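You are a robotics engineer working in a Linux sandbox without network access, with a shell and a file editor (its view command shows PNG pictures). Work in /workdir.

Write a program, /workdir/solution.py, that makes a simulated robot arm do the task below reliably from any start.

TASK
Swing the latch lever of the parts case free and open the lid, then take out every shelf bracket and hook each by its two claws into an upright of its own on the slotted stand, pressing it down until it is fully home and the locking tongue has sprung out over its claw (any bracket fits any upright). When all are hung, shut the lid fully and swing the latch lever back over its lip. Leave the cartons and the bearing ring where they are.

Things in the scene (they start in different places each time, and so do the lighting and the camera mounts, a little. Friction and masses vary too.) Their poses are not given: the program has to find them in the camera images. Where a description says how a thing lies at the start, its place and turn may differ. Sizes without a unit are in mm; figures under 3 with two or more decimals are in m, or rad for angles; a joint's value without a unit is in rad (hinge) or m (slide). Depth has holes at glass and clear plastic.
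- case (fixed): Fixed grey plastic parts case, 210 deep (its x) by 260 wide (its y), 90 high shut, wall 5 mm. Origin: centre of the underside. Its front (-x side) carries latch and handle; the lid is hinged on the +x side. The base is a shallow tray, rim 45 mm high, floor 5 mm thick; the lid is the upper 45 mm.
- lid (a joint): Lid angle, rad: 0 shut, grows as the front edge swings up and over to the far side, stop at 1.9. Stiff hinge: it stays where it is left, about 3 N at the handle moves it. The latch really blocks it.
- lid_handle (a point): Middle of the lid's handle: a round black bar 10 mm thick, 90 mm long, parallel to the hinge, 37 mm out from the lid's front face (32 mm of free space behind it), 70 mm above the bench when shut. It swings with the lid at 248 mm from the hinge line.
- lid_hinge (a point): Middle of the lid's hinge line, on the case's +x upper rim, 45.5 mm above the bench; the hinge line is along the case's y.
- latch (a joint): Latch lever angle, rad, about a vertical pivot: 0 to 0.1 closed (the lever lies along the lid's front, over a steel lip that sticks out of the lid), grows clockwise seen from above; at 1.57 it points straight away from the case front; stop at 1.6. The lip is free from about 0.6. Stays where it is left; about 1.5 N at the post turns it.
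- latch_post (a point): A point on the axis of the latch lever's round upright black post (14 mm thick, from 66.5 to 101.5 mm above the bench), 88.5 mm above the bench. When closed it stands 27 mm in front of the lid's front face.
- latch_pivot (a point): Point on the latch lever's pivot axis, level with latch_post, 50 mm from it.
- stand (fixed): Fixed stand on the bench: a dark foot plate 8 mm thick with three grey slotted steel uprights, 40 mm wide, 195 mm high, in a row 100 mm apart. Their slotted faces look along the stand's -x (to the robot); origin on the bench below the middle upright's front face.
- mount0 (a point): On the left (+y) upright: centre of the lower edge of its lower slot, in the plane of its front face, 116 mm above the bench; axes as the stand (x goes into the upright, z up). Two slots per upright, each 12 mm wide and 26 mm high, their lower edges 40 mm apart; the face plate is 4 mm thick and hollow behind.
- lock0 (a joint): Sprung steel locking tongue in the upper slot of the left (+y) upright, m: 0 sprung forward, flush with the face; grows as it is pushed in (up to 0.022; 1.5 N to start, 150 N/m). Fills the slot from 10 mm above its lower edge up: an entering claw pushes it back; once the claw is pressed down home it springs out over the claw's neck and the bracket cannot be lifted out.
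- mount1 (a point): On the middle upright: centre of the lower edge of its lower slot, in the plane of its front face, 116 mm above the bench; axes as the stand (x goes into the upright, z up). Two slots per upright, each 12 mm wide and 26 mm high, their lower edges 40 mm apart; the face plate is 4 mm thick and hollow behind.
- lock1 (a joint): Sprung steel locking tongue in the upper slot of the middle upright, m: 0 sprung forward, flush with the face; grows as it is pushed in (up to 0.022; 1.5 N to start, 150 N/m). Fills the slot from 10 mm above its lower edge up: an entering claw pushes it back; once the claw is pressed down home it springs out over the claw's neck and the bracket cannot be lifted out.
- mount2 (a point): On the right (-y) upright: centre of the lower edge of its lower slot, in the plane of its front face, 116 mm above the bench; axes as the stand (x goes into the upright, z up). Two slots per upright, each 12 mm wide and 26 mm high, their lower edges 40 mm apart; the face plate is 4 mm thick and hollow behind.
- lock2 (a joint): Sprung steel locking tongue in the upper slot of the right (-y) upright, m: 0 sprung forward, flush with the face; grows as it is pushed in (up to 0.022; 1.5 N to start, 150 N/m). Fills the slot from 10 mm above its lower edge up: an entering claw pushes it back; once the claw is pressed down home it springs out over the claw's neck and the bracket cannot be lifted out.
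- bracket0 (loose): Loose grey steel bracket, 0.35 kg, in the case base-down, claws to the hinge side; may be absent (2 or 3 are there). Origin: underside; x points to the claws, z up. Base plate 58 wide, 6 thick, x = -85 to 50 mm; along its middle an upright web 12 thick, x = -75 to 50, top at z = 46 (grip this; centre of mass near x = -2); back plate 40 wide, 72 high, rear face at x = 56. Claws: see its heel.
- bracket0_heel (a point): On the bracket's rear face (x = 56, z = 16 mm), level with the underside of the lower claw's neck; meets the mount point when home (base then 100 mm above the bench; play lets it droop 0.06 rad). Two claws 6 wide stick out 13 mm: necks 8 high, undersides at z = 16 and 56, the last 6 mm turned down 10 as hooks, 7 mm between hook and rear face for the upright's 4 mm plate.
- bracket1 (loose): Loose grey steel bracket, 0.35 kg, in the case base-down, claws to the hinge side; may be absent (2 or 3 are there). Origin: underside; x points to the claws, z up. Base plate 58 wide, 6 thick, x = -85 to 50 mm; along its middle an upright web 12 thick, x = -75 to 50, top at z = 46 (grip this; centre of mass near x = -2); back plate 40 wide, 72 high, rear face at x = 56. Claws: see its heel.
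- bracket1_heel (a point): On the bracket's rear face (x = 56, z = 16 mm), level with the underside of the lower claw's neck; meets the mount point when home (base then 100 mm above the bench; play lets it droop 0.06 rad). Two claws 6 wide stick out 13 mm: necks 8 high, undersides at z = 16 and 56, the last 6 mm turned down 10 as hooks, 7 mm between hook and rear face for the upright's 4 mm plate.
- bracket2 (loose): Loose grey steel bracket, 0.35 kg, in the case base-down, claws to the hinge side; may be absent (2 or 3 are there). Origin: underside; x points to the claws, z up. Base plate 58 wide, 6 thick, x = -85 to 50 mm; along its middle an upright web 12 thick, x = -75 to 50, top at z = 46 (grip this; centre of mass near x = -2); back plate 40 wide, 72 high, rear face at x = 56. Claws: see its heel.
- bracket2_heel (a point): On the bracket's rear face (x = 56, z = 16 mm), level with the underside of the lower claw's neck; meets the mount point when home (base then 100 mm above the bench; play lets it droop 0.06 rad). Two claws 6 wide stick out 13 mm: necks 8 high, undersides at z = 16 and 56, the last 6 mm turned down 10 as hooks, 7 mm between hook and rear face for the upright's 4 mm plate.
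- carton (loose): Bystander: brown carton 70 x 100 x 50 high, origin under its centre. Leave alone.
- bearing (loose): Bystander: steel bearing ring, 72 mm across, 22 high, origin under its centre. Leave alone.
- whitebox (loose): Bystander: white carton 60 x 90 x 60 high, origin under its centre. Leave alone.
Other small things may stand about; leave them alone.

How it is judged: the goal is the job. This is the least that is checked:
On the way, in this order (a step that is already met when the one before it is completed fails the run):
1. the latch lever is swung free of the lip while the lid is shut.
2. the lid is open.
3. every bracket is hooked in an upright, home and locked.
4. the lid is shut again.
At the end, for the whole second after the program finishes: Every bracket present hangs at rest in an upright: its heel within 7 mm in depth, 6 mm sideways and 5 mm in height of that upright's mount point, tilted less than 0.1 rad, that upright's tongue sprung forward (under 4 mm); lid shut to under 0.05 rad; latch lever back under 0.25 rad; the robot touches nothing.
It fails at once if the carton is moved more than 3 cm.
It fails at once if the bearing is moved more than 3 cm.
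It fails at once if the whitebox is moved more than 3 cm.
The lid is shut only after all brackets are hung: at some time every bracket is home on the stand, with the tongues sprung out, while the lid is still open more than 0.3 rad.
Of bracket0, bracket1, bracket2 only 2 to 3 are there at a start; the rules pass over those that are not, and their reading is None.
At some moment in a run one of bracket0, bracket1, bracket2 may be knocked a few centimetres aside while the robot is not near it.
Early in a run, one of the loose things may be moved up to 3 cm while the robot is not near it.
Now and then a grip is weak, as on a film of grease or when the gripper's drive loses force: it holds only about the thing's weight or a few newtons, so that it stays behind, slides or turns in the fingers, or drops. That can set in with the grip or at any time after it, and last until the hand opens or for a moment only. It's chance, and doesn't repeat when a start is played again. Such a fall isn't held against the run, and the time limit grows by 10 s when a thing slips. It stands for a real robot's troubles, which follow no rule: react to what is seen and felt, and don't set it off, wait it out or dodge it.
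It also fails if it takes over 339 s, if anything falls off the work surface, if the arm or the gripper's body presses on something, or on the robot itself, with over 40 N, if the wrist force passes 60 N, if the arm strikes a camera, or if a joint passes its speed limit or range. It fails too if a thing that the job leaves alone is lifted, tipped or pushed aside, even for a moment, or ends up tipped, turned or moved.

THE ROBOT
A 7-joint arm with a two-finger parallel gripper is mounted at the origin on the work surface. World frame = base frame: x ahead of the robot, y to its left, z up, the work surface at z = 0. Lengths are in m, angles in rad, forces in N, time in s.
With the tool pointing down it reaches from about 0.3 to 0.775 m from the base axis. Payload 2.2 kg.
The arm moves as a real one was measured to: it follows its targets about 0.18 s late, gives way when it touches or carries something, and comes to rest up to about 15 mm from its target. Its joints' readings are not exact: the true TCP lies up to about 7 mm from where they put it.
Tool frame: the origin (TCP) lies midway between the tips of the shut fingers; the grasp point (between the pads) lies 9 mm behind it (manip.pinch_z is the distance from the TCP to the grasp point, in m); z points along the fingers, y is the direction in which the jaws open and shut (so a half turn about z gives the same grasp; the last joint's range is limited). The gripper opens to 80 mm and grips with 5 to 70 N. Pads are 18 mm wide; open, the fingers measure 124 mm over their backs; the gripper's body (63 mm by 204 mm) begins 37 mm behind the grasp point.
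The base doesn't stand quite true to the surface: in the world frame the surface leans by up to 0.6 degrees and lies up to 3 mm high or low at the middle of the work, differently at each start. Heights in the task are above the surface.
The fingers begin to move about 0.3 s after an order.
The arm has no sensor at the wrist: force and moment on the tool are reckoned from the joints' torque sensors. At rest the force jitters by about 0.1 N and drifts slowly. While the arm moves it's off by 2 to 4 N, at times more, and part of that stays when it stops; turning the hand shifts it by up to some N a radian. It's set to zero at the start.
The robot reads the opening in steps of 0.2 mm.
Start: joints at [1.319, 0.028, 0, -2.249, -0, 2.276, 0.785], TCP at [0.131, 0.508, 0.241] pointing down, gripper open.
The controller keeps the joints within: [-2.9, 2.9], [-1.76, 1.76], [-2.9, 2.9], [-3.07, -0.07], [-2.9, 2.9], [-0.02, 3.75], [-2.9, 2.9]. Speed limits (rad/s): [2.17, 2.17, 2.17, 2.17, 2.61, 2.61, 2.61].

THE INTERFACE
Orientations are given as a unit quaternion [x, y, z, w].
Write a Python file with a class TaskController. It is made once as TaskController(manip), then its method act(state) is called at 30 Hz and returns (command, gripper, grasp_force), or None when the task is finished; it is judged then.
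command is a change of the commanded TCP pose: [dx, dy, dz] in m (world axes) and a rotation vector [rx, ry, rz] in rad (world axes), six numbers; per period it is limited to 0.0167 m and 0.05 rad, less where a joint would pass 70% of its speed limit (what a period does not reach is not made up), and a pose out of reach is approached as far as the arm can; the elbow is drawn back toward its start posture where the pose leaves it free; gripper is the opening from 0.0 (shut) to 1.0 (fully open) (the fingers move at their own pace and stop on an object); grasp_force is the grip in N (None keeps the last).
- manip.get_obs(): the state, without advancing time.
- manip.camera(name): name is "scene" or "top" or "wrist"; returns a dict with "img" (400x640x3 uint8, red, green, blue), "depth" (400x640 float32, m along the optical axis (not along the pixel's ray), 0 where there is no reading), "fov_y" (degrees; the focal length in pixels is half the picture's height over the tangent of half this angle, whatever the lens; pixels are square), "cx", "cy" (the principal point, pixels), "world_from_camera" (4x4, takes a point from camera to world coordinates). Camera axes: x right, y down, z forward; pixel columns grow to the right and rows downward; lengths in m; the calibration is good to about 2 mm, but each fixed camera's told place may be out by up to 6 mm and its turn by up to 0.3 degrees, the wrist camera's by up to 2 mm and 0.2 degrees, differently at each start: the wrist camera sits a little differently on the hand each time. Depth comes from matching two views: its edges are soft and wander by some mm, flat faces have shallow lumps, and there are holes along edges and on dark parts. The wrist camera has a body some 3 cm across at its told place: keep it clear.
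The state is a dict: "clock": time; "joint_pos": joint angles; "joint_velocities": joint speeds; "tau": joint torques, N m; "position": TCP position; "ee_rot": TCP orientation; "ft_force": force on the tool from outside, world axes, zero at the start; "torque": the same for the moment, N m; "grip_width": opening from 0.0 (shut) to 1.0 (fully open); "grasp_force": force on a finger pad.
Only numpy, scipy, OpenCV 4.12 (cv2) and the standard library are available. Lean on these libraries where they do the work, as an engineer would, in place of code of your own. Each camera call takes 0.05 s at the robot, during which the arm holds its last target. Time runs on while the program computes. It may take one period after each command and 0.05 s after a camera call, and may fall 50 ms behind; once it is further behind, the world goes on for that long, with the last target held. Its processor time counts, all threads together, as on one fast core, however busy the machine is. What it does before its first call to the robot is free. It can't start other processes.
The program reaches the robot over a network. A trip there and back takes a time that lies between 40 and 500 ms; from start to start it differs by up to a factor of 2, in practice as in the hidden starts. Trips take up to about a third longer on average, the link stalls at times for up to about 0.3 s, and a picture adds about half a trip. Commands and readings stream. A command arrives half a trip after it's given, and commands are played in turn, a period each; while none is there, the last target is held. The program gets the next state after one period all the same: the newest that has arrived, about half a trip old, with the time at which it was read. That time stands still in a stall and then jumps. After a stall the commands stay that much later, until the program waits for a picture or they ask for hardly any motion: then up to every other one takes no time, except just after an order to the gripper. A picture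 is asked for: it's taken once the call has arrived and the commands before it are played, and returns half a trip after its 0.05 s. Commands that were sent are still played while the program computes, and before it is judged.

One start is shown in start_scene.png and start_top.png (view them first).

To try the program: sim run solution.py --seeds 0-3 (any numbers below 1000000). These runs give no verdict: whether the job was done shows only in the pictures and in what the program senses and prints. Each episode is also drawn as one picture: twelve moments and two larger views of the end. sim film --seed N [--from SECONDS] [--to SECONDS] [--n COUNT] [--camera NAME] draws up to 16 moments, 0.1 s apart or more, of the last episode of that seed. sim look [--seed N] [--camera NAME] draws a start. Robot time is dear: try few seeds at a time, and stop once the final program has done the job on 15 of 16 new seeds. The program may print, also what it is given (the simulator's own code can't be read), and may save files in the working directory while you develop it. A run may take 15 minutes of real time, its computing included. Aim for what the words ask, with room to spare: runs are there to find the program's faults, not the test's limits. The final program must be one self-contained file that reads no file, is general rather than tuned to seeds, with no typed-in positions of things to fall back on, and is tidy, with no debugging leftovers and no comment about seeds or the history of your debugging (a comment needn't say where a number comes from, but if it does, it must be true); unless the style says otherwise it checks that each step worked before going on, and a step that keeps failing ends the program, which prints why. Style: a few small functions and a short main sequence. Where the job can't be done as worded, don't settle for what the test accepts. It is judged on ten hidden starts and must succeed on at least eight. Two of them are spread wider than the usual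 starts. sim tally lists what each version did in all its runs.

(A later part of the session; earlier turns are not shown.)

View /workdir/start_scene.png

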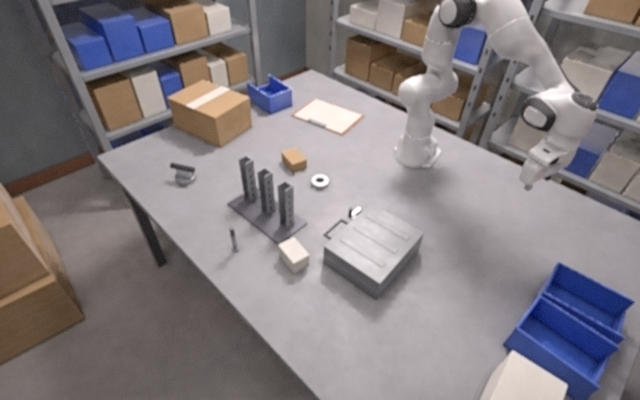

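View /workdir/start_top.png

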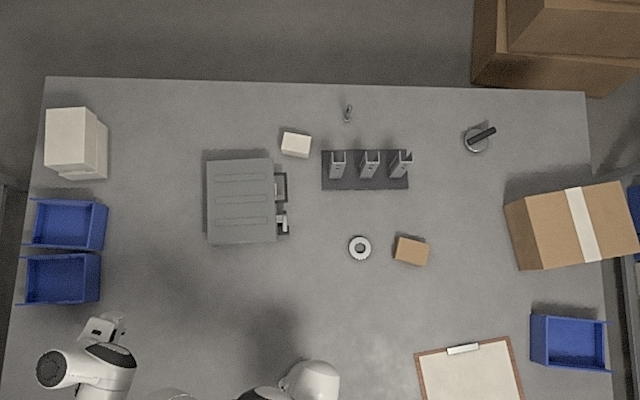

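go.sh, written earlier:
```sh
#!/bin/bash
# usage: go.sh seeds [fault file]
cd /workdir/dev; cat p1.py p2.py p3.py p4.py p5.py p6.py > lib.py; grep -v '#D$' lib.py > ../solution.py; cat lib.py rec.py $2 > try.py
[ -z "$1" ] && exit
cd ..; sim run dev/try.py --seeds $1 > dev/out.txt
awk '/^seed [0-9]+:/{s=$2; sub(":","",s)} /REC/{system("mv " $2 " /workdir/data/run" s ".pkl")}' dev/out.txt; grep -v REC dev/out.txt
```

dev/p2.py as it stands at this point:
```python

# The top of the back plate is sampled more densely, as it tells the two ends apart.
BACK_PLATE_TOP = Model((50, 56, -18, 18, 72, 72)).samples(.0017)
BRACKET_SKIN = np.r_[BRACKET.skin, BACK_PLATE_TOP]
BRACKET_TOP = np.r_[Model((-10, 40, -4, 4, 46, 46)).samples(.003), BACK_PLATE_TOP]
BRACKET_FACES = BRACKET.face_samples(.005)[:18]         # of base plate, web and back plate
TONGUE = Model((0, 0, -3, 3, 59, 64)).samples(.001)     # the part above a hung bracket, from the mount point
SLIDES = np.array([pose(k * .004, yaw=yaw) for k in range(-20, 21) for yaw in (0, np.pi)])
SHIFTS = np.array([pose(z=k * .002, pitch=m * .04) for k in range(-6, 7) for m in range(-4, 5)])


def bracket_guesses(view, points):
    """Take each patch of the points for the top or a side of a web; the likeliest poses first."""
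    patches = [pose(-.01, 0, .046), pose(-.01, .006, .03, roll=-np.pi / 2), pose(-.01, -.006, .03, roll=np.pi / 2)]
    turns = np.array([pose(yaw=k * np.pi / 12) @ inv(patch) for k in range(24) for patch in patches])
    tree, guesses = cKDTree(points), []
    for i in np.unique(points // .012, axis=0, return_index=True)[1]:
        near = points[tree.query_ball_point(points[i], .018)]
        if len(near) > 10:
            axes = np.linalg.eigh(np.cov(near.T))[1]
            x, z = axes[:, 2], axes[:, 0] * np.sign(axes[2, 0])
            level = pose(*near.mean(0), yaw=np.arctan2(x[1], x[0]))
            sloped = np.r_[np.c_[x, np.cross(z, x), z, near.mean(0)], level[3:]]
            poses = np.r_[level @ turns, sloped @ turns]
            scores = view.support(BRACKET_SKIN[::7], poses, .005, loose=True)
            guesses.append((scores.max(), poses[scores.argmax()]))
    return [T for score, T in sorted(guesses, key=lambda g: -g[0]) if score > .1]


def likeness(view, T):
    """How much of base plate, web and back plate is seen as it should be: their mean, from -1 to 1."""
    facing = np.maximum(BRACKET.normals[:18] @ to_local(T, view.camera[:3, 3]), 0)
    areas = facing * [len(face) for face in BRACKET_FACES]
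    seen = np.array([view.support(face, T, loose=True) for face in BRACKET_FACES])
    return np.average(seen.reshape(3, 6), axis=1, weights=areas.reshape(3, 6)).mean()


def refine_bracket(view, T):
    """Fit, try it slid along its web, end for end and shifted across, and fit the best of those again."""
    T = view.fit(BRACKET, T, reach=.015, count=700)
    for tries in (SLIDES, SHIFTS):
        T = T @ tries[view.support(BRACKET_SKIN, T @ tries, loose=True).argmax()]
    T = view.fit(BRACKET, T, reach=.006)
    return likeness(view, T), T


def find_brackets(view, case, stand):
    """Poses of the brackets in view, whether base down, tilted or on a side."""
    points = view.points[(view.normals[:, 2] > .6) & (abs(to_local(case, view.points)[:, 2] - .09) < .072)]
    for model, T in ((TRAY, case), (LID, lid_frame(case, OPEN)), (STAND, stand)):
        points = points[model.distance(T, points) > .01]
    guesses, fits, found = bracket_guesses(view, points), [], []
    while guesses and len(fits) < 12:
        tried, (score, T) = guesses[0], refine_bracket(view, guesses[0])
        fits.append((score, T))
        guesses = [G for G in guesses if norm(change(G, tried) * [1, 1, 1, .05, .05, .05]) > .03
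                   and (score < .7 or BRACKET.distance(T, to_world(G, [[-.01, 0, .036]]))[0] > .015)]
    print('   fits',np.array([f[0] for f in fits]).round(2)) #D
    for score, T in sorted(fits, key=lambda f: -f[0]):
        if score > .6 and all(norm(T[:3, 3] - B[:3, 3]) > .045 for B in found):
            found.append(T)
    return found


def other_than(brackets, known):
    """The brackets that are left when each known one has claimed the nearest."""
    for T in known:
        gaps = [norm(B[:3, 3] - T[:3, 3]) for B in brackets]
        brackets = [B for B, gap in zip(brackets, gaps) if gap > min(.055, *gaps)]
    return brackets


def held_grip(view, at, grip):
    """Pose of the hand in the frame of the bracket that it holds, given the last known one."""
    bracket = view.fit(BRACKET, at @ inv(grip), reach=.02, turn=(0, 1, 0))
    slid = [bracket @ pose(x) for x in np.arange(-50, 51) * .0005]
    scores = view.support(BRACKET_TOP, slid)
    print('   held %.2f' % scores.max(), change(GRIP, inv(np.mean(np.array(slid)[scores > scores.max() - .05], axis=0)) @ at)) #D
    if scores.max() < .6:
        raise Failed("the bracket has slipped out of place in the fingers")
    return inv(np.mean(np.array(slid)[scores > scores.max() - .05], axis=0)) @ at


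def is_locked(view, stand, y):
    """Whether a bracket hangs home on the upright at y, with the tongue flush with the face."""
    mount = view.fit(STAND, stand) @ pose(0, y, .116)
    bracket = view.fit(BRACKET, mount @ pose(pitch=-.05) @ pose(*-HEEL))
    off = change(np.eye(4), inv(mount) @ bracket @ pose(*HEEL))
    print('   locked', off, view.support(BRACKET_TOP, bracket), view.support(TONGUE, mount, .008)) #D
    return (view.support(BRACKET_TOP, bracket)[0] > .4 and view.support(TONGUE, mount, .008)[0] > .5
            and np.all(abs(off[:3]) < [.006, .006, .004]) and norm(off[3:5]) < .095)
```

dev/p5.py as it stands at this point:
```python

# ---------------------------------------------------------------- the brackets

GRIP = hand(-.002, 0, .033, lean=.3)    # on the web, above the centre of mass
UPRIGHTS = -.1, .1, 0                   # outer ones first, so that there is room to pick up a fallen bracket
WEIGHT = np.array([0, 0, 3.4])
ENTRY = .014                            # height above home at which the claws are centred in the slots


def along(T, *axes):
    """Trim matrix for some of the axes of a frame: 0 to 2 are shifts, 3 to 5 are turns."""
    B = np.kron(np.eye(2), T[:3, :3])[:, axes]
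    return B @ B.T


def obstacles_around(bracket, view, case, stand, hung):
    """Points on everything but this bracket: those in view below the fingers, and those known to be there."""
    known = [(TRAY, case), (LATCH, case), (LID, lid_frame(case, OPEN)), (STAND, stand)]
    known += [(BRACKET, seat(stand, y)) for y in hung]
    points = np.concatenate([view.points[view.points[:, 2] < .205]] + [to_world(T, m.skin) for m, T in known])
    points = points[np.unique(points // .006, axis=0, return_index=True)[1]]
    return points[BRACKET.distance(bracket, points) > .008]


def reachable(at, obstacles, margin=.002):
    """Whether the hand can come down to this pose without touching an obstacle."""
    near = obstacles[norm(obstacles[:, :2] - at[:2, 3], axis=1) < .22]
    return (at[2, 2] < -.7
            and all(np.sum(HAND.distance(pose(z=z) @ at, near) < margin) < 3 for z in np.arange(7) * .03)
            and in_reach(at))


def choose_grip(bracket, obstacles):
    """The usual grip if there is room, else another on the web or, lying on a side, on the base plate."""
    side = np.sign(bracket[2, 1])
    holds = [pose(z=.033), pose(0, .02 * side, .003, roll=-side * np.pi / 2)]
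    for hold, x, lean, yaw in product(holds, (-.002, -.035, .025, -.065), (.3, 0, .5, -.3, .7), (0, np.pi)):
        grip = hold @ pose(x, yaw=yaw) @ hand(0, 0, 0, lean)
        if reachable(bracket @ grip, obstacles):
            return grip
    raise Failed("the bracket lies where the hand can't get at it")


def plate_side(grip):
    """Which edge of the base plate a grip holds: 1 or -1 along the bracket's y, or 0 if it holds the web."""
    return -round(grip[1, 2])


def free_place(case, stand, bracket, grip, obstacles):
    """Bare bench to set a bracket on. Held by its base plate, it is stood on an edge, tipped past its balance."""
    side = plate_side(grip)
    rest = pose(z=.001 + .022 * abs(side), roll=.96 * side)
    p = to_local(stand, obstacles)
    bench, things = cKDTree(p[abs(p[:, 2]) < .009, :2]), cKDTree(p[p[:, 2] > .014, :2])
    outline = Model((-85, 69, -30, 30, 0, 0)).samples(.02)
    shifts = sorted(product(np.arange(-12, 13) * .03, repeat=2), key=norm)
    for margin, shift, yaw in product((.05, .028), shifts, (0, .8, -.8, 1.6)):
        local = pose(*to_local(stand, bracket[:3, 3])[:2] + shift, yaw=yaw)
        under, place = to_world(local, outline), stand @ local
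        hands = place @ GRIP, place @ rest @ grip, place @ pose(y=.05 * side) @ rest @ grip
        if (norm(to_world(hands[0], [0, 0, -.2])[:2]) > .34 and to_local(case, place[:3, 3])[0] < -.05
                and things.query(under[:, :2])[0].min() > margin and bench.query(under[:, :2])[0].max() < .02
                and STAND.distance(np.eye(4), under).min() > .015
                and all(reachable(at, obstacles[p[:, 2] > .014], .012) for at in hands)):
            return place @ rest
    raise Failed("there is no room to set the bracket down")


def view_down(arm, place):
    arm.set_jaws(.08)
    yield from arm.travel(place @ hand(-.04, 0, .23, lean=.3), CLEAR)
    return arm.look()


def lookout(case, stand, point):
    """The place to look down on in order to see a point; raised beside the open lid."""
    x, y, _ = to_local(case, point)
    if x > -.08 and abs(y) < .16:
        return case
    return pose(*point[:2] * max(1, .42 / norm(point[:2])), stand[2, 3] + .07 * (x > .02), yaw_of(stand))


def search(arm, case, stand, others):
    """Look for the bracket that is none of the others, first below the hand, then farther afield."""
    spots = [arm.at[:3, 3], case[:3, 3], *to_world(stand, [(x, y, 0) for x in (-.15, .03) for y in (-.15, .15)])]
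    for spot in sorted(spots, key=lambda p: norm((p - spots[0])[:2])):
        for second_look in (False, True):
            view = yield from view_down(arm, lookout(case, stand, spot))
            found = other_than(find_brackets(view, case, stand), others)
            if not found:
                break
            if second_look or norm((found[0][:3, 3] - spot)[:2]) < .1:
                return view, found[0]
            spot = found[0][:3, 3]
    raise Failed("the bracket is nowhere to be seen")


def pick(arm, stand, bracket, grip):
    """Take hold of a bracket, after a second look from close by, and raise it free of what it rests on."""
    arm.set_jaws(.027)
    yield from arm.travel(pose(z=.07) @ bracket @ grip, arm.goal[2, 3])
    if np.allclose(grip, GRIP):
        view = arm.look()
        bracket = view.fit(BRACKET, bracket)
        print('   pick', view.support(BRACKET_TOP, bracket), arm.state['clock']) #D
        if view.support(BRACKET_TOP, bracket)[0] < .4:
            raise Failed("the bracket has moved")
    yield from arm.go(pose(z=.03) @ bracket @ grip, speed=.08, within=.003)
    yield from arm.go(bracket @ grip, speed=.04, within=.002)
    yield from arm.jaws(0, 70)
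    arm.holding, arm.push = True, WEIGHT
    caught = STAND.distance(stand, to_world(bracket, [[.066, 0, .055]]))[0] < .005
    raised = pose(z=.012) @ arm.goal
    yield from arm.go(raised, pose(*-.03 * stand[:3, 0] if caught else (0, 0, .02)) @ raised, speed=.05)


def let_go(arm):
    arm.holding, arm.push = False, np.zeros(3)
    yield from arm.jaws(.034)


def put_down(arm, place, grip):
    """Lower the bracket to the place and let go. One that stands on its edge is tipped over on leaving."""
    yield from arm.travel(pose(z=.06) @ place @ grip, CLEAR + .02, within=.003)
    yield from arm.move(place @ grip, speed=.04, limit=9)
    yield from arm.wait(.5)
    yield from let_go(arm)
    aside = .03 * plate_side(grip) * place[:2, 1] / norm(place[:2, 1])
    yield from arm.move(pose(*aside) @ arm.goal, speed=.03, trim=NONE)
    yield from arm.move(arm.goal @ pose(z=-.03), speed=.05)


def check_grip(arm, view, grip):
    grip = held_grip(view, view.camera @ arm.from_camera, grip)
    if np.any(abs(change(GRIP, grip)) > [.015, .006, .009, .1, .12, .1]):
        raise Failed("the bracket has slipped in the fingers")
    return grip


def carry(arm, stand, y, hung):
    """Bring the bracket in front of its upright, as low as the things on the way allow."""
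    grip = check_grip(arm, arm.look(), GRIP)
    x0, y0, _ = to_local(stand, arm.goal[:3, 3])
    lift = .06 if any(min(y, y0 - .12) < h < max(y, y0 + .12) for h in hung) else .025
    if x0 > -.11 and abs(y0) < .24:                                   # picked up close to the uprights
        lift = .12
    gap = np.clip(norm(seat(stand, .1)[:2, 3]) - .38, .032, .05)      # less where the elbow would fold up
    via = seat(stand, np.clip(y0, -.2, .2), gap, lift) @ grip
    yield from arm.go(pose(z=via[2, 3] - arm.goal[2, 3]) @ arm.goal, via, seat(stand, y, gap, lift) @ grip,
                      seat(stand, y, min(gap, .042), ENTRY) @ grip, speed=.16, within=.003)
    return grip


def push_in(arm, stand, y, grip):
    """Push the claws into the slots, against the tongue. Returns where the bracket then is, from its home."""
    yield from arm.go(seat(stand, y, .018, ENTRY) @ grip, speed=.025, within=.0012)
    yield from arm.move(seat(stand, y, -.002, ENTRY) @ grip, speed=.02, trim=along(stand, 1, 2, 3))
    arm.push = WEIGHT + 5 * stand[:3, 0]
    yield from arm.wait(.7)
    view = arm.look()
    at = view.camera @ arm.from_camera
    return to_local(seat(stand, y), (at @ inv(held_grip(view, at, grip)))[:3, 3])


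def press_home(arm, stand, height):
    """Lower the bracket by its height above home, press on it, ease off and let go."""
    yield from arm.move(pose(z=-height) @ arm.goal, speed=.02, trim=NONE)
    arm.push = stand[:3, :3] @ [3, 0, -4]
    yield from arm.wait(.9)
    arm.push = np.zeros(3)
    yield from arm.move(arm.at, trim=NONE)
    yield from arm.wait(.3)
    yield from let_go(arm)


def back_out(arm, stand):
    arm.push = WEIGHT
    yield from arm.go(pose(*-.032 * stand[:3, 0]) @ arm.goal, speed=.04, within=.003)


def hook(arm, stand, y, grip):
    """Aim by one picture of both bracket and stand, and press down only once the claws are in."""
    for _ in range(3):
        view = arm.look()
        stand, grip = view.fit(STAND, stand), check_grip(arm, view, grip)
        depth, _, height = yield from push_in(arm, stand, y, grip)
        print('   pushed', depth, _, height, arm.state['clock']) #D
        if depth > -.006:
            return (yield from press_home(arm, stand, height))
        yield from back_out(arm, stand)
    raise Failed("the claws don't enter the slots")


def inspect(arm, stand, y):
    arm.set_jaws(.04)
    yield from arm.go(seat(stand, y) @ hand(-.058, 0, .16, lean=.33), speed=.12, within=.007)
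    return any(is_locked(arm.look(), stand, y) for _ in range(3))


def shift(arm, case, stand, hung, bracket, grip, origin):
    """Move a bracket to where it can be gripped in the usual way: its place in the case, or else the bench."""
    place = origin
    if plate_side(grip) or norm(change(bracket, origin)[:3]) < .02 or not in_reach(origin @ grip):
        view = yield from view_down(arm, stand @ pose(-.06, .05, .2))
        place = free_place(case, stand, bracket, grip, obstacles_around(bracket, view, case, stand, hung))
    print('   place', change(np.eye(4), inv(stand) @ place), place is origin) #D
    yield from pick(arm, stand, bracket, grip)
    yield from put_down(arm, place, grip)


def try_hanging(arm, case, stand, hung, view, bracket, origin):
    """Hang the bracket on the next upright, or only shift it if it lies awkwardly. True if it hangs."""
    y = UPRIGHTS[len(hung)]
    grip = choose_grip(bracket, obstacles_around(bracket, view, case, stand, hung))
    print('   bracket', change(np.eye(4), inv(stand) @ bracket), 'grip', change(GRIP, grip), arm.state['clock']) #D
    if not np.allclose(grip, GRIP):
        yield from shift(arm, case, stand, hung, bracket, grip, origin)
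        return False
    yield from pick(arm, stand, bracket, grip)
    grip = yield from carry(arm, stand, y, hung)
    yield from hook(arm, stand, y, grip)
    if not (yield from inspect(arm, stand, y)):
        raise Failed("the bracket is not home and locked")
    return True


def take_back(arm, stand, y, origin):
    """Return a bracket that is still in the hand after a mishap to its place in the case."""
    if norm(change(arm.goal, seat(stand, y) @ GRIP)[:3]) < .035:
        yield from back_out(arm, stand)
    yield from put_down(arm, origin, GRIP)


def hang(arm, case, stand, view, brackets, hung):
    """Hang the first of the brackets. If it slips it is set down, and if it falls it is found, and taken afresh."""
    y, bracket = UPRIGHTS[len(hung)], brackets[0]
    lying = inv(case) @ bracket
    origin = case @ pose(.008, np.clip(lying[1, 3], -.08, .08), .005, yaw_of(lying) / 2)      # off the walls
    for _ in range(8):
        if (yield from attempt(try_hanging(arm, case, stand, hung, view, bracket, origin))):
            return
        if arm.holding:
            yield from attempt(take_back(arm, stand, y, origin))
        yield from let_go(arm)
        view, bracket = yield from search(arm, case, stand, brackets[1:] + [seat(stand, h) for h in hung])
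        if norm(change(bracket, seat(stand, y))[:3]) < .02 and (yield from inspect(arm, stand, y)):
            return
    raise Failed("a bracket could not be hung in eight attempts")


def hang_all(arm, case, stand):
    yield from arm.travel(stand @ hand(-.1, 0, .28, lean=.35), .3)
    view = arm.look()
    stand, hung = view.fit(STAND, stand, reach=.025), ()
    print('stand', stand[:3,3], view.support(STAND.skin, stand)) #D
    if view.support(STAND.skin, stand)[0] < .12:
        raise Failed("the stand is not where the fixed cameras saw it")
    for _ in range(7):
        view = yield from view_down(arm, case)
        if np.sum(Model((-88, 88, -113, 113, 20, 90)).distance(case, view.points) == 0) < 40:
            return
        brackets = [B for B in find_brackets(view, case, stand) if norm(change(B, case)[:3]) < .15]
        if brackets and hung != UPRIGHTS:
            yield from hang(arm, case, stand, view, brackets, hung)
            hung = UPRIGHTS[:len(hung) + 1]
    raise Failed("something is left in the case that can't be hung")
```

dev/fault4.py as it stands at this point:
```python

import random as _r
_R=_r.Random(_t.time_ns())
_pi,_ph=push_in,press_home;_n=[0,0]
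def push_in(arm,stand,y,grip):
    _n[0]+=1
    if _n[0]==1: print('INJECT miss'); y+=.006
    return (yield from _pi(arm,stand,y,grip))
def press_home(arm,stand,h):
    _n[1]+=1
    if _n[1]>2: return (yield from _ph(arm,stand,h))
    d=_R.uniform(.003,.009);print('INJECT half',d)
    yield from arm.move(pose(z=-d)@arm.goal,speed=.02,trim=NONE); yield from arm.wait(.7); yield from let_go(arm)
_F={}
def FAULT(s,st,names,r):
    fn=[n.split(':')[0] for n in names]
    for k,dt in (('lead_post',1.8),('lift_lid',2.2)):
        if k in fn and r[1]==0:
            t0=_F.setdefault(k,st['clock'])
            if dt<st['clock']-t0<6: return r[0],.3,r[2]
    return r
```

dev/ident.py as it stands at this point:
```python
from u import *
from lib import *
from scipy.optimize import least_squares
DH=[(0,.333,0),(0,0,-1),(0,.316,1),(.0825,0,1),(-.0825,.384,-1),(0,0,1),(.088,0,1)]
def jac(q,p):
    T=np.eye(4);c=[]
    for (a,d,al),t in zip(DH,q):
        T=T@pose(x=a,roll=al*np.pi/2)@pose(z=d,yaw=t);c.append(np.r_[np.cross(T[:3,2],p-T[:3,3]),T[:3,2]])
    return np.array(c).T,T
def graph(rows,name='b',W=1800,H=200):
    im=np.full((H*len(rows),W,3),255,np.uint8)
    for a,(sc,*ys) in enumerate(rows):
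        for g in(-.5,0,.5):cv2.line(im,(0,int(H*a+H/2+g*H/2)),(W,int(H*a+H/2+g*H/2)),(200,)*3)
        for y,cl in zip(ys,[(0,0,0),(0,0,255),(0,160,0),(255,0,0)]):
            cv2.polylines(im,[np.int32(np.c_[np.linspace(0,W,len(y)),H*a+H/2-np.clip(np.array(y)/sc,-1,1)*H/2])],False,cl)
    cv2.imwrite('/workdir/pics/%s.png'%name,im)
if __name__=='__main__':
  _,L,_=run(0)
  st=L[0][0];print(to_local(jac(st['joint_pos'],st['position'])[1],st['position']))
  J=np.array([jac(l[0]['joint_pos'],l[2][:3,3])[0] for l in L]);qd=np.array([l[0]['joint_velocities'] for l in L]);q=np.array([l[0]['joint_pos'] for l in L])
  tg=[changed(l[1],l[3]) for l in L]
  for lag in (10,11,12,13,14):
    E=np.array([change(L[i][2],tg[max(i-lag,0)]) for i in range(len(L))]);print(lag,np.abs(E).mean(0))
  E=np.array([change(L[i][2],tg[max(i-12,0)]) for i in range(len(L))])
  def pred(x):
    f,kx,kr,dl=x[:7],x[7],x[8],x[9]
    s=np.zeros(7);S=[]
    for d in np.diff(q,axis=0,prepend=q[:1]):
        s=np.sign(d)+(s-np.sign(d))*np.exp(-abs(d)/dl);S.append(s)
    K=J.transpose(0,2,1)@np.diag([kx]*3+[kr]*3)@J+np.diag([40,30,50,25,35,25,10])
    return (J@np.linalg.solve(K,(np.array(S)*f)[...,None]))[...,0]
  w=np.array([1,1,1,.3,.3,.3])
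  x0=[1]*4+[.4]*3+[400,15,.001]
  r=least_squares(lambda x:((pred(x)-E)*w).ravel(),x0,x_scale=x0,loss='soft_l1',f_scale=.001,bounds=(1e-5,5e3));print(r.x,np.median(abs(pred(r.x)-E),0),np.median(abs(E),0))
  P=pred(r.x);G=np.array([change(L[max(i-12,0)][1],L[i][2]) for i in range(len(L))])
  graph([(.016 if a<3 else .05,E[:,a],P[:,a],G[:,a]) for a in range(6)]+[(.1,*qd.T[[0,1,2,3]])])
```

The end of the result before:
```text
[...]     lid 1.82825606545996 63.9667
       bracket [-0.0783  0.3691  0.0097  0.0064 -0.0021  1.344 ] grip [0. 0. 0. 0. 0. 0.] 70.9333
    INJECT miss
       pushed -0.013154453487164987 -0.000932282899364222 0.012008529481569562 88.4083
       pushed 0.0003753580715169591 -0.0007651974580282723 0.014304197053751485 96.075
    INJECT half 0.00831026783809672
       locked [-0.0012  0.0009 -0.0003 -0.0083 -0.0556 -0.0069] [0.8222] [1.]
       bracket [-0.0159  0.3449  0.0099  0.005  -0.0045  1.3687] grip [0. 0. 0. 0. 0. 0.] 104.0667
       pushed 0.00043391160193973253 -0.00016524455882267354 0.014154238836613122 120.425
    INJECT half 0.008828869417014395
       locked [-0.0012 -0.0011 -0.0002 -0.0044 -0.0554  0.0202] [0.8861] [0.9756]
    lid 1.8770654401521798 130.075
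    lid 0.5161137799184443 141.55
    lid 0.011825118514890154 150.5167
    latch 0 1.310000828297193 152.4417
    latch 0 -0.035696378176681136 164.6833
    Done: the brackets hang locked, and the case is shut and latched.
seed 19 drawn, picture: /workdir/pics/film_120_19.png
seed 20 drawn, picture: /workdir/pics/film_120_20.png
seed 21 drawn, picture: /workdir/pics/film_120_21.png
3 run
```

```bash
cd /workdir/dev; python3 - <<'E'
def cut(s,a,b,new): i=s.index(a);j=s.index(b,i) if b else len(s);return s[:i]+new+s[j:]
s=open('p2.py').read()
s=cut(s,"def is_locked",None,'''def hanging_at(view, stand, y):
    """Pose of the bracket on the upright at y, or None, and whether it is home with the tongue sprung out."""
    mount = view.fit(STAND, stand) @ pose(0, y, .116)
    bracket = view.fit(BRACKET, mount @ pose(z=.003, pitch=-.05) @ pose(*-HEEL))
    off = change(np.eye(4), inv(mount) @ bracket @ pose(*HEEL))
    print('   locked', off, view.support(BRACKET_TOP, bracket), view.support(TONGUE, mount, .008)) #D
    if view.support(BRACKET_TOP, bracket)[0] < .4:
        return None, False
    home = np.all(abs(off[:3]) < [.006, .006, .003]) and norm(off[3:5]) < .09
    return bracket, home and view.support(TONGUE, mount, .008)[0] > .5

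''')
open('p2.py','w').write(s)
s=open('p5.py').read()
s=cut(s,"def inspect","def shift",'''def secure(arm, stand, y):
    """Whether a bracket hangs locked on the upright. One that hangs short of home is pressed down again."""
    for presses in range(3):
        arm.set_jaws(.04)
        yield from arm.go(seat(stand, y) @ hand(-.058, 0, .16, lean=.33), speed=.12, within=.007)
        bracket, locked = hanging_at(arm.look(), stand, y)
        if locked or bracket is None or presses == 2:
            return locked
        yield from take_hold(arm, bracket @ GRIP)
        yield from press_home(arm, stand, to_local(stand, to_world(bracket, HEEL))[2] - .116)


''').replace("inspect(arm, stand, y)","secure(arm, stand, y)")
s=cut(s,"    yield from arm.go(pose(z=.03) @ bracket @ grip","    caught =","    yield from take_hold(arm, bracket @ grip)\n")
s=s.replace("def pick(",'''def take_hold(arm, at):
    yield from arm.go(pose(z=.03) @ at, speed=.08, within=.003)
    yield from arm.go(at, speed=.04, within=.002)
    yield from arm.jaws(0, 70)
    arm.holding, arm.push = True, WEIGHT


def pick(''').replace("< .02 and (yield from secure(arm, stand, y))","< .02 and (yield from attempt(secure(arm, stand, y)))").replace("for x in (-.15, .03) for y in (-.15, .15)","for x in (-.17, -.02) for y in (-.12, .12)")
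open('p5.py','w').write(s)
E
sed -i 's/_R.uniform(.003,.009)/_R.uniform(.001,.0035)/; s/if _n\[0\]==1:/if 0:/; s/^def FAULT/def NOFAULT/' fault4.py
./go.sh 19,22,23 fault4.py | grep -vE "held 0.[789]|pick .0.[5-9]|stand |fits|latch |lid "
```

```text
seed 19: ran (171.71 s, 2.95 s of it while the program computed)
  peaks (forces smoothed over 0.04 s; joint_speed as a share of its limit): {'wrist_N': 16.05, 'joint_speed': 0.47}
  printed:
       bracket [-0.1257  0.4162  0.0097 -0.0042 -0.0139  1.121 ] grip [0. 0. 0. 0. 0. 0.] 48.4333
       pushed 0.0007442408627193141 0.0005316272827177491 0.013833795640978787 66.6667
    INJECT half 0.0019270999038662382
       locked [-0.0009 -0.0021  0.0046  0.0052 -0.0666  0.0035] [0.8639] [0.0854]
    INJECT half 0.00255505696886578
       locked [-0.0007 -0.0016  0.0001  0.0061 -0.0592 -0.008 ] [0.775] [1.]
       bracket [-0.0019  0.3385  0.0098  0.0077 -0.004   1.2341] grip [0. 0. 0. 0. 0. 0.] 83.475
       pushed 0.0001884889289781763 -0.00025699423503366194 0.014195028247702498 101.0333
       locked [-0.0009  0.0018  0.0001  0.0097 -0.0592 -0.0069] [0.8333] [1.]
       bracket [-0.0529  0.3838  0.0099 -0.0002 -0.0101  1.155 ] grip [0. 0. 0. 0. 0. 0.] 109.4083
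       pushed 0.0012579311224862498 -0.00010775486303054785 0.013033156142533132 126.775
       locked [-0.001   0.0011  0.0002  0.018  -0.0547 -0.0059] [0.8306] [1.]
    Done: the brackets hang locked, and the case is shut and latched.
seed 22: ran (141.21 s, 1.79 s of it while the program computed)
  peaks (forces smoothed over 0.04 s; joint_speed as a share of its limit): {'wrist_N': 14.2, 'joint_speed': 0.39}
  printed:
       bracket [ 0.0959  0.4771  0.0133  0.0033 -0.007   1.5278] grip [0. 0. 0. 0. 0. 0.] 51.7167
       pushed 0.0006828266624935908 -0.0015521705410667815 0.013999345376325181 70.1
    INJECT half 0.0027705186422162806
       locked [-0.001  -0.0005 -0.0005  0.0038 -0.0554 -0.008 ] [0.7056] [1.]
       bracket [-0.0669  0.4856  0.0114 -0.0099 -0.0201  1.4284] grip [0. 0. 0. 0. 0. 0.] 78.7333
       pushed 0.0006056249066172973 -0.0007512164086001857 0.014045239856584015 96.375
    INJECT half 0.0022245627818137112
       locked [-0.001  -0.0004 -0.0005  0.009  -0.0563 -0.0053] [0.7778] [1.]
    Done: the brackets hang locked, and the case is shut and latched.
seed 23: ran (158.14 s, 3.08 s of it while the program computed)
  peaks (forces smoothed over 0.04 s; joint_speed as a share of its limit): {'wrist_N': 18.86, 'joint_speed': 0.51}
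  printed:
       bracket [-0.0444  0.387   0.0091 -0.0025 -0.0081  1.4567] grip [0. 0. 0. 0. 0. 0.] 48.8917
    Trouble: the bracket is not in the fingers
       bracket [-0.0435  0.387   0.0089 -0.0081 -0.0133  1.4264] grip [0. 0. 0. 0. 0. 0.] 60.1833
       pushed 0.0009795553125443242 -0.0011117605904776811 0.014041559608113742 78.3083
    INJECT half 0.003424240299567773
       locked [-0.0014 -0.0017 -0.0002  0.0025 -0.0571  0.0102] [0.9139] [0.9878]
       bracket [ 0.0221  0.3719  0.0095  0.0029 -0.0028  1.498 ] grip [0. 0. 0. 0. 0. 0.] 86.1333
       pushed 0.0003885766011394161 1.5393574171898608e-05 0.014192560133287437 103.0333
    INJECT half 0.0030828875218441173
       locked [-0.0009  0.0015  0.0028 -0.002  -0.0633 -0.0071] [0.8806] [0.0976]
       locked [-0.0011  0.0006 -0.0004 -0.009  -0.0555 -0.0088] [0.8889] [1.]
    Done: the brackets hang locked, and the case is shut and latched.
seed 19 drawn, picture: /workdir/pics/film_123_19.png
seed 22 drawn, picture: /workdir/pics/film_123_22.png
seed 23 drawn, picture: /workdir/pics/film_123_23.png
3 run
```

```bash
cd /workdir; grep -n "print(" solution.py; awk 'length>120{print "long "FNR}' solution.py; cat -s solution.py | wc -l; python3 - <<'E'
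import re
s=open('/workdir/solution.py').read();print('triple blanks',len(re.findall(r'\n{4,}',s)))
print([n for n in re.findall(r'def (\w+)',s)+re.findall(r'^([A-Z_]+) =',s,re.M) if len(re.findall(r'\b'+n+r'\b',s))<2])
E
sim run solution.py --seeds 1000-1007
```

```text
508:        print("Trouble:", why)
903:    print("Done: the brackets hang locked, and the case is shut and latched.")
916:            print("Stopped:", why)
845
triple blanks 0
['act']
seed 1000: ran (161.78 s, 2.72 s of it while the program computed)
  peaks (forces smoothed over 0.04 s; joint_speed as a share of its limit): {'wrist_N': 15.5, 'joint_speed': 0.43}
  printed:
    Done: the brackets hang locked, and the case is shut and latched.
seed 1001: ran (173.48 s, 2.49 s of it while the program computed)
  peaks (forces smoothed over 0.04 s; joint_speed as a share of its limit): {'wrist_N': 15.67, 'joint_speed': 0.42}
  printed:
    Done: the brackets hang locked, and the case is shut and latched.
seed 1002: ran (165.34 s, 2.64 s of it while the program computed)
  peaks (forces smoothed over 0.04 s; joint_speed as a share of its limit): {'wrist_N': 15.72, 'joint_speed': 0.47}
  printed:
    Done: the brackets hang locked, and the case is shut and latched.
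seed 1003: ran (169.23 s, 2.06 s of it while the program computed)
  peaks (forces smoothed over 0.04 s; joint_speed as a share of its limit): {'wrist_N': 13.79, 'joint_speed': 0.53}
  printed:
    Done: the brackets hang locked, and the case is shut and latched.
seed 1004: ran (164.97 s, 2.8 s of it while the program computed)
  peaks (forces smoothed over 0.04 s; joint_speed as a share of its limit): {'wrist_N': 15.22, 'joint_speed': 0.46}
  printed:
    Done: the brackets hang locked, and the case is shut and latched.
seed 1005: ran (145.06 s, 1.68 s of it while the program computed)
  peaks (forces smoothed over 0.04 s; joint_speed as a share of its limit): {'wrist_N': 13.65, 'joint_speed': 0.37}
  printed:
    Done: the brackets hang locked, and the case is shut and latched.
seed 1006: ran (181.32 s, 3.69 s of it while the program computed)
  peaks (forces smoothed over 0.04 s; joint_speed as a share of its limit): {'wrist_N': 14.23, 'joint_speed': 0.45}
  printed:
    Trouble: the bracket is not in the fingers
    Done: the brackets hang locked, and the case is shut and latched.
seed 1007: ran (169.52 s, 2.25 s of it while the program computed)
  peaks (forces smoothed over 0.04 s; joint_speed as a share of its limit): {'wrist_N': 15.39, 'joint_speed': 0.4}
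  printed:
    Done: the brackets hang locked, and the case is shut and latched.
seed 1000 drawn, picture: /workdir/pics/film_131_1000.png
seed 1001 drawn, picture: /workdir/pics/film_131_1001.png
seed 1002 drawn, picture: /workdir/pics/film_131_1002.png
seed 1003 drawn, picture: /workdir/pics/film_131_1003.png
seed 1004 drawn, picture: /workdir/pics/film_131_1004.png
seed 1005 drawn, picture: /workdir/pics/film_131_1005.png
seed 1006 drawn, picture: /workdir/pics/film_131_1006.png
seed 1007 drawn, picture: /workdir/pics/film_131_1007.png
8 run
```

```bash
cd /workdir; sim run solution.py --seeds 1008-1015; python3 -c "
import cv2,glob,numpy as np
ims=[]
for s in range(1000,1016):
    f=cv2.imread(glob.glob('pics/film_*_%d.png'%s)[0]);a=cv2.resize(f[690:1000,0:600],(310,160));t=f[770:1040,720:1100]
    l=np.vstack([a,cv2.resize(f[520:640,960:1160],(310,186))]);t=cv2.resize(t,(487,346));im=np.hstack([l,t]);cv2.putText(im,str(s),(5,22),0,.7,(0,255,255),2);ims.append(im)
for n,k in (('a',0),('b',8)): cv2.imwrite('pics/%s.png'%n,np.vstack([np.hstack(ims[i:i+2]) for i in range(k,k+8,2)]))"
```

View /workdir/pics/a.png

View /workdir/pics/b.png

```text
seed 1008: ran (145.18 s, 1.63 s of it while the program computed)
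  peaks (forces smoothed over 0.04 s; joint_speed as a share of its limit): {'wrist_N': 13.63, 'joint_speed': 0.38}
  printed:
    Done: the brackets hang locked, and the case is shut and latched.
seed 1009: ran (169.01 s, 2.27 s of it while the program computed)
  peaks (forces smoothed over 0.04 s; joint_speed as a share of its limit): {'wrist_N': 16.96, 'joint_speed': 0.58}
  printed:
    Done: the brackets hang locked, and the case is shut and latched.
seed 1010: ran (145.54 s, 1.27 s of it while the program computed)
  peaks (forces smoothed over 0.04 s; joint_speed as a share of its limit): {'wrist_N': 15.21, 'joint_speed': 0.41}
  printed:
    Done: the brackets hang locked, and the case is shut and latched.
seed 1011: ran (175.96 s, 2.33 s of it while the program computed)
  peaks (forces smoothed over 0.04 s; joint_speed as a share of its limit): {'wrist_N': 13.34, 'joint_speed': 0.42}
  printed:
    Done: the brackets hang locked, and the case is shut and latched.
seed 1012: ran (161.66 s, 2.3 s of it while the program computed)
  peaks (forces smoothed over 0.04 s; joint_speed as a share of its limit): {'wrist_N': 14.08, 'joint_speed': 0.43}
  printed:
    Trouble: the bracket is not in the fingers
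    Done: the brackets hang locked, and the case is shut and latched.
seed 1013: ran (170.67 s, 2.1 s of it while the program computed)
  peaks (forces smoothed over 0.04 s; joint_speed as a share of its limit): {'wrist_N': 13.53, 'joint_speed': 0.41}
  printed:
    Done: the brackets hang locked, and the case is shut and latched.
seed 1014: ran (148.08 s, 1.66 s of it while the program computed)
  peaks (forces smoothed over 0.04 s; joint_speed as a share of its limit): {'wrist_N': 15.59, 'joint_speed': 0.47}
  printed:
    Done: the brackets hang locked, and the case is shut and latched.
seed 1015: ran (165.45 s, 2.77 s of it while the program computed)
  peaks (forces smoothed over 0.04 s; joint_speed as a share of its limit): {'wrist_N': 16.73, 'joint_speed': 0.4}
  printed:
    Done: the brackets hang locked, and the case is shut and latched.
seed 1008 drawn, picture: /workdir/pics/film_139_1008.png
seed 1009 drawn, picture: /workdir/pics/film_139_1009.png
seed 1010 drawn, picture: /workdir/pics/film_139_1010.png
seed 1011 drawn, picture: /workdir/pics/film_139_1011.png
seed 1012 drawn, picture: /workdir/pics/film_139_1012.png
seed 1013 drawn, picture: /workdir/pics/film_139_1013.png
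seed 1014 drawn, picture: /workdir/pics/film_139_1014.png
seed 1015 drawn, picture: /workdir/pics/film_139_1015.png
8 run
```

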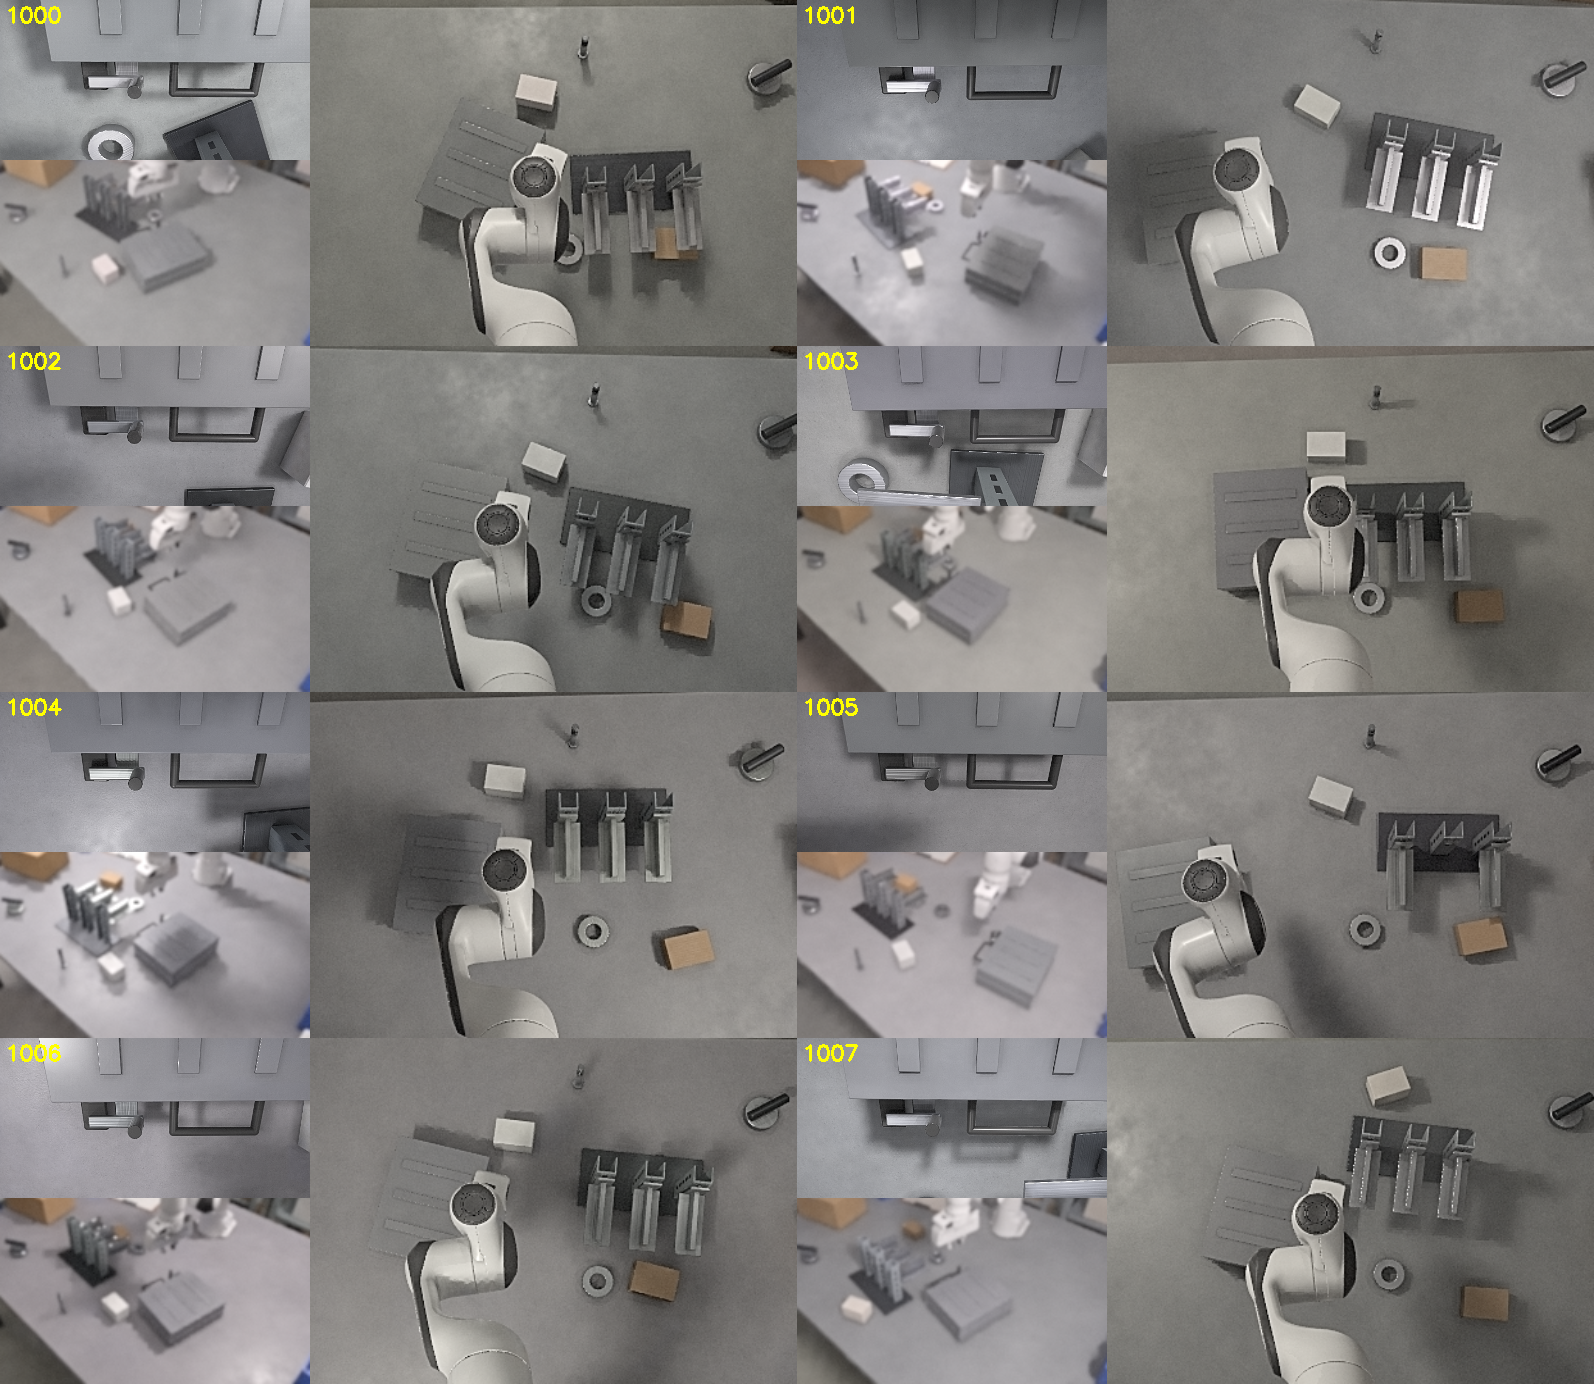

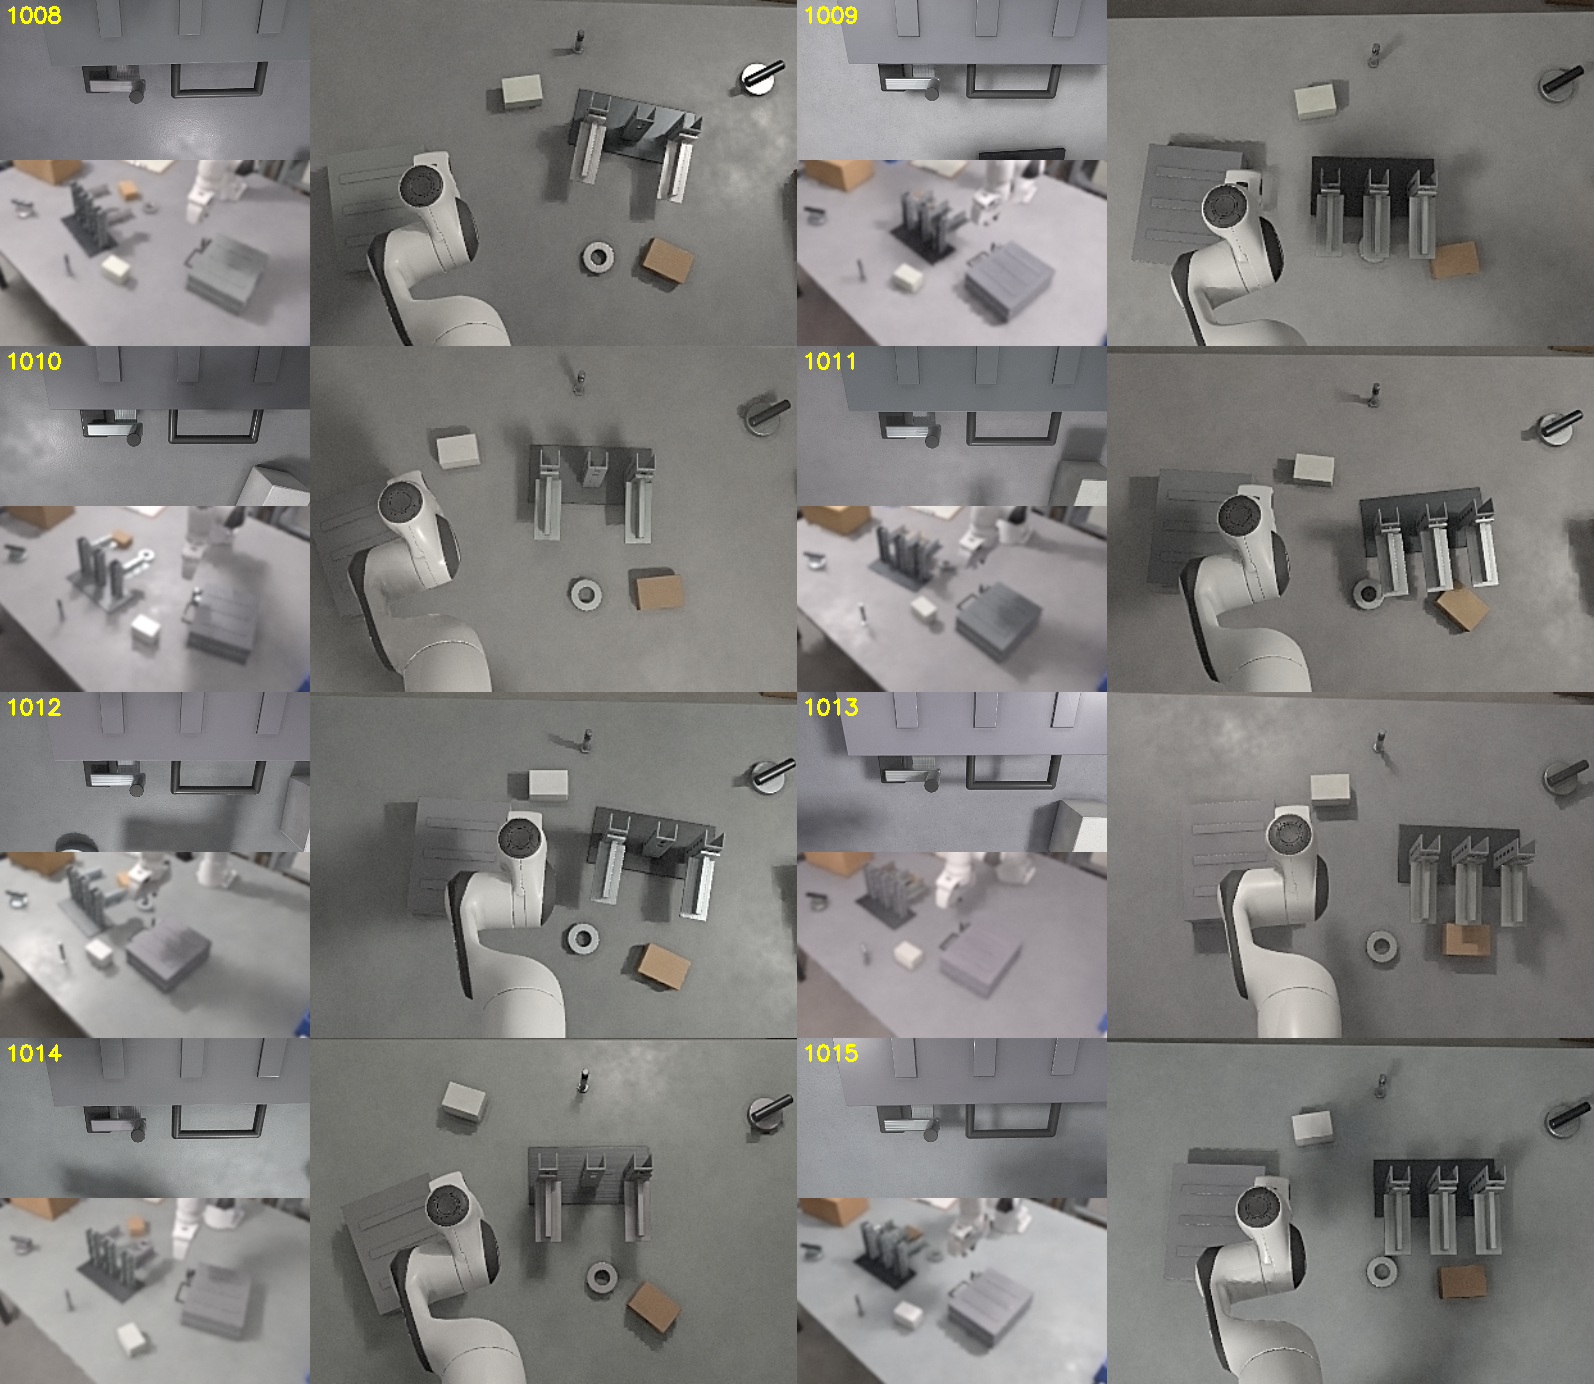

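```bash
cd /workdir; for a in 1005:108 1008:108 1010:108 1012:124 1014:110; do s=${a%:*}; t=${a#*:}; sim film --seed $s --from 47 --to $((t-8)) --n 4 --camera top; done | awk '{print $2}' > /tmp/f; python3 -c "
import cv2,numpy as np
ims=[cv2.imread(f.strip()) for f in open('/tmp/f')];print(ims[0].shape);im=np.vstack(ims);k=min(1,1900/im.shape[0]);cv2.imwrite('pics/a.png',cv2.resize(im,None,fx=k,fy=k))"; sim tally | tail -8; wc -l solution.py
```

View /workdir/pics/a.png

```text
(900, 1200, 3)
version 14, dev/try.py: 4 runs, on seeds 121,128,135,157; peak wrist force 17 N, highest fall 1 mm, largest shift of a thing to be left alone 0 mm
version 15, dev/try.py: 4 runs, on seeds 7-10; peak wrist force 17 N, highest fall 86 mm, largest shift of a thing to be left alone 2 mm
version 16, dev/try.py: 4 runs, on seeds 11-14; peak wrist force 40 N, highest fall 49 mm, largest shift of a thing to be left alone 0 mm
version 17, dev/try.py: 4 runs, on seeds 6,8,15-16; peak wrist force 41 N, highest fall 96 mm, largest shift of a thing to be left alone 1 mm
version 18, dev/try.py: 4 runs, on seeds 6,15,17-18; peak wrist force 17 N, highest fall 92 mm, largest shift of a thing to be left alone 12 mm
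version 19, dev/try.py: 3 runs, on seeds 19-21; peak wrist force 16 N, highest fall 2 mm, largest shift of a thing to be left alone 0 mm
version 20, dev/try.py: 3 runs, on seeds 19,22-23; peak wrist force 19 N, highest fall 2 mm, largest shift of a thing to be left alone 0 mm
version 21, solution.py as it stands: 16 runs, on seeds 1000-1015; peak wrist force 17 N, highest fall 1 mm, largest shift of a thing to be left alone 0 mm
917 solution.py
```

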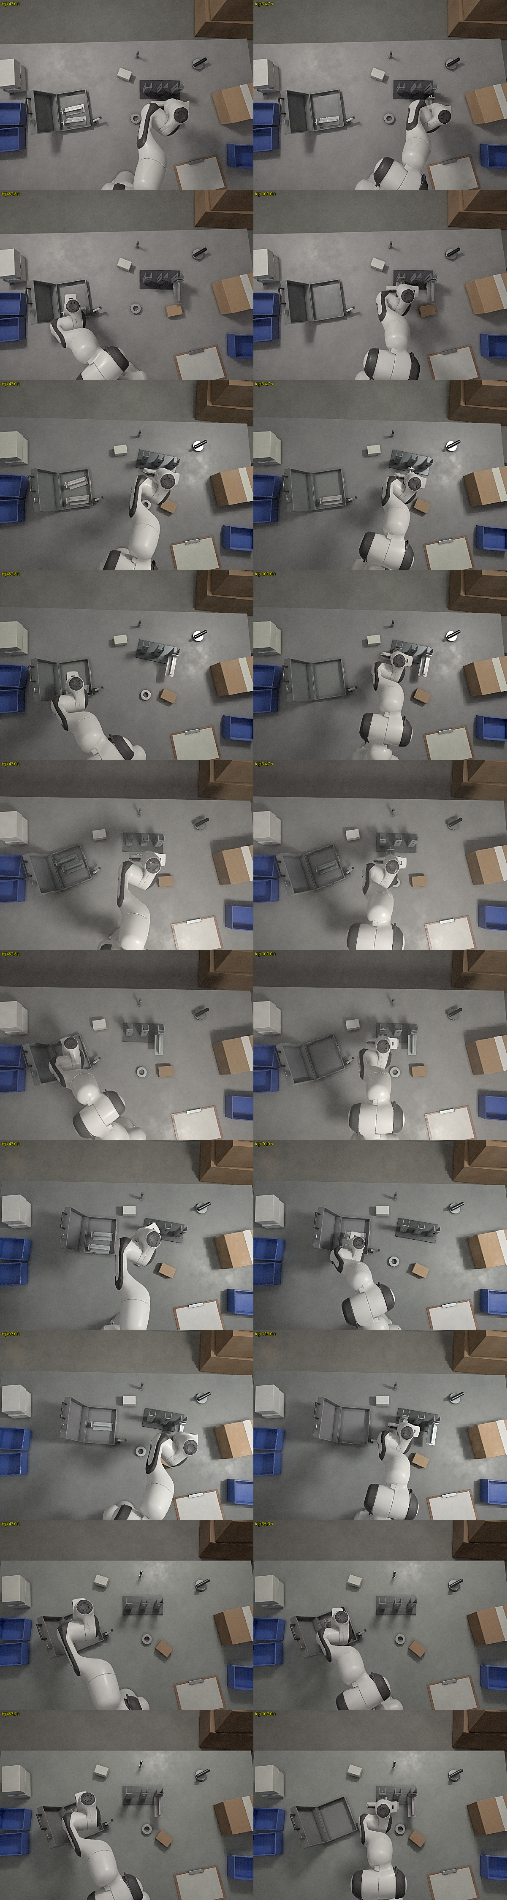

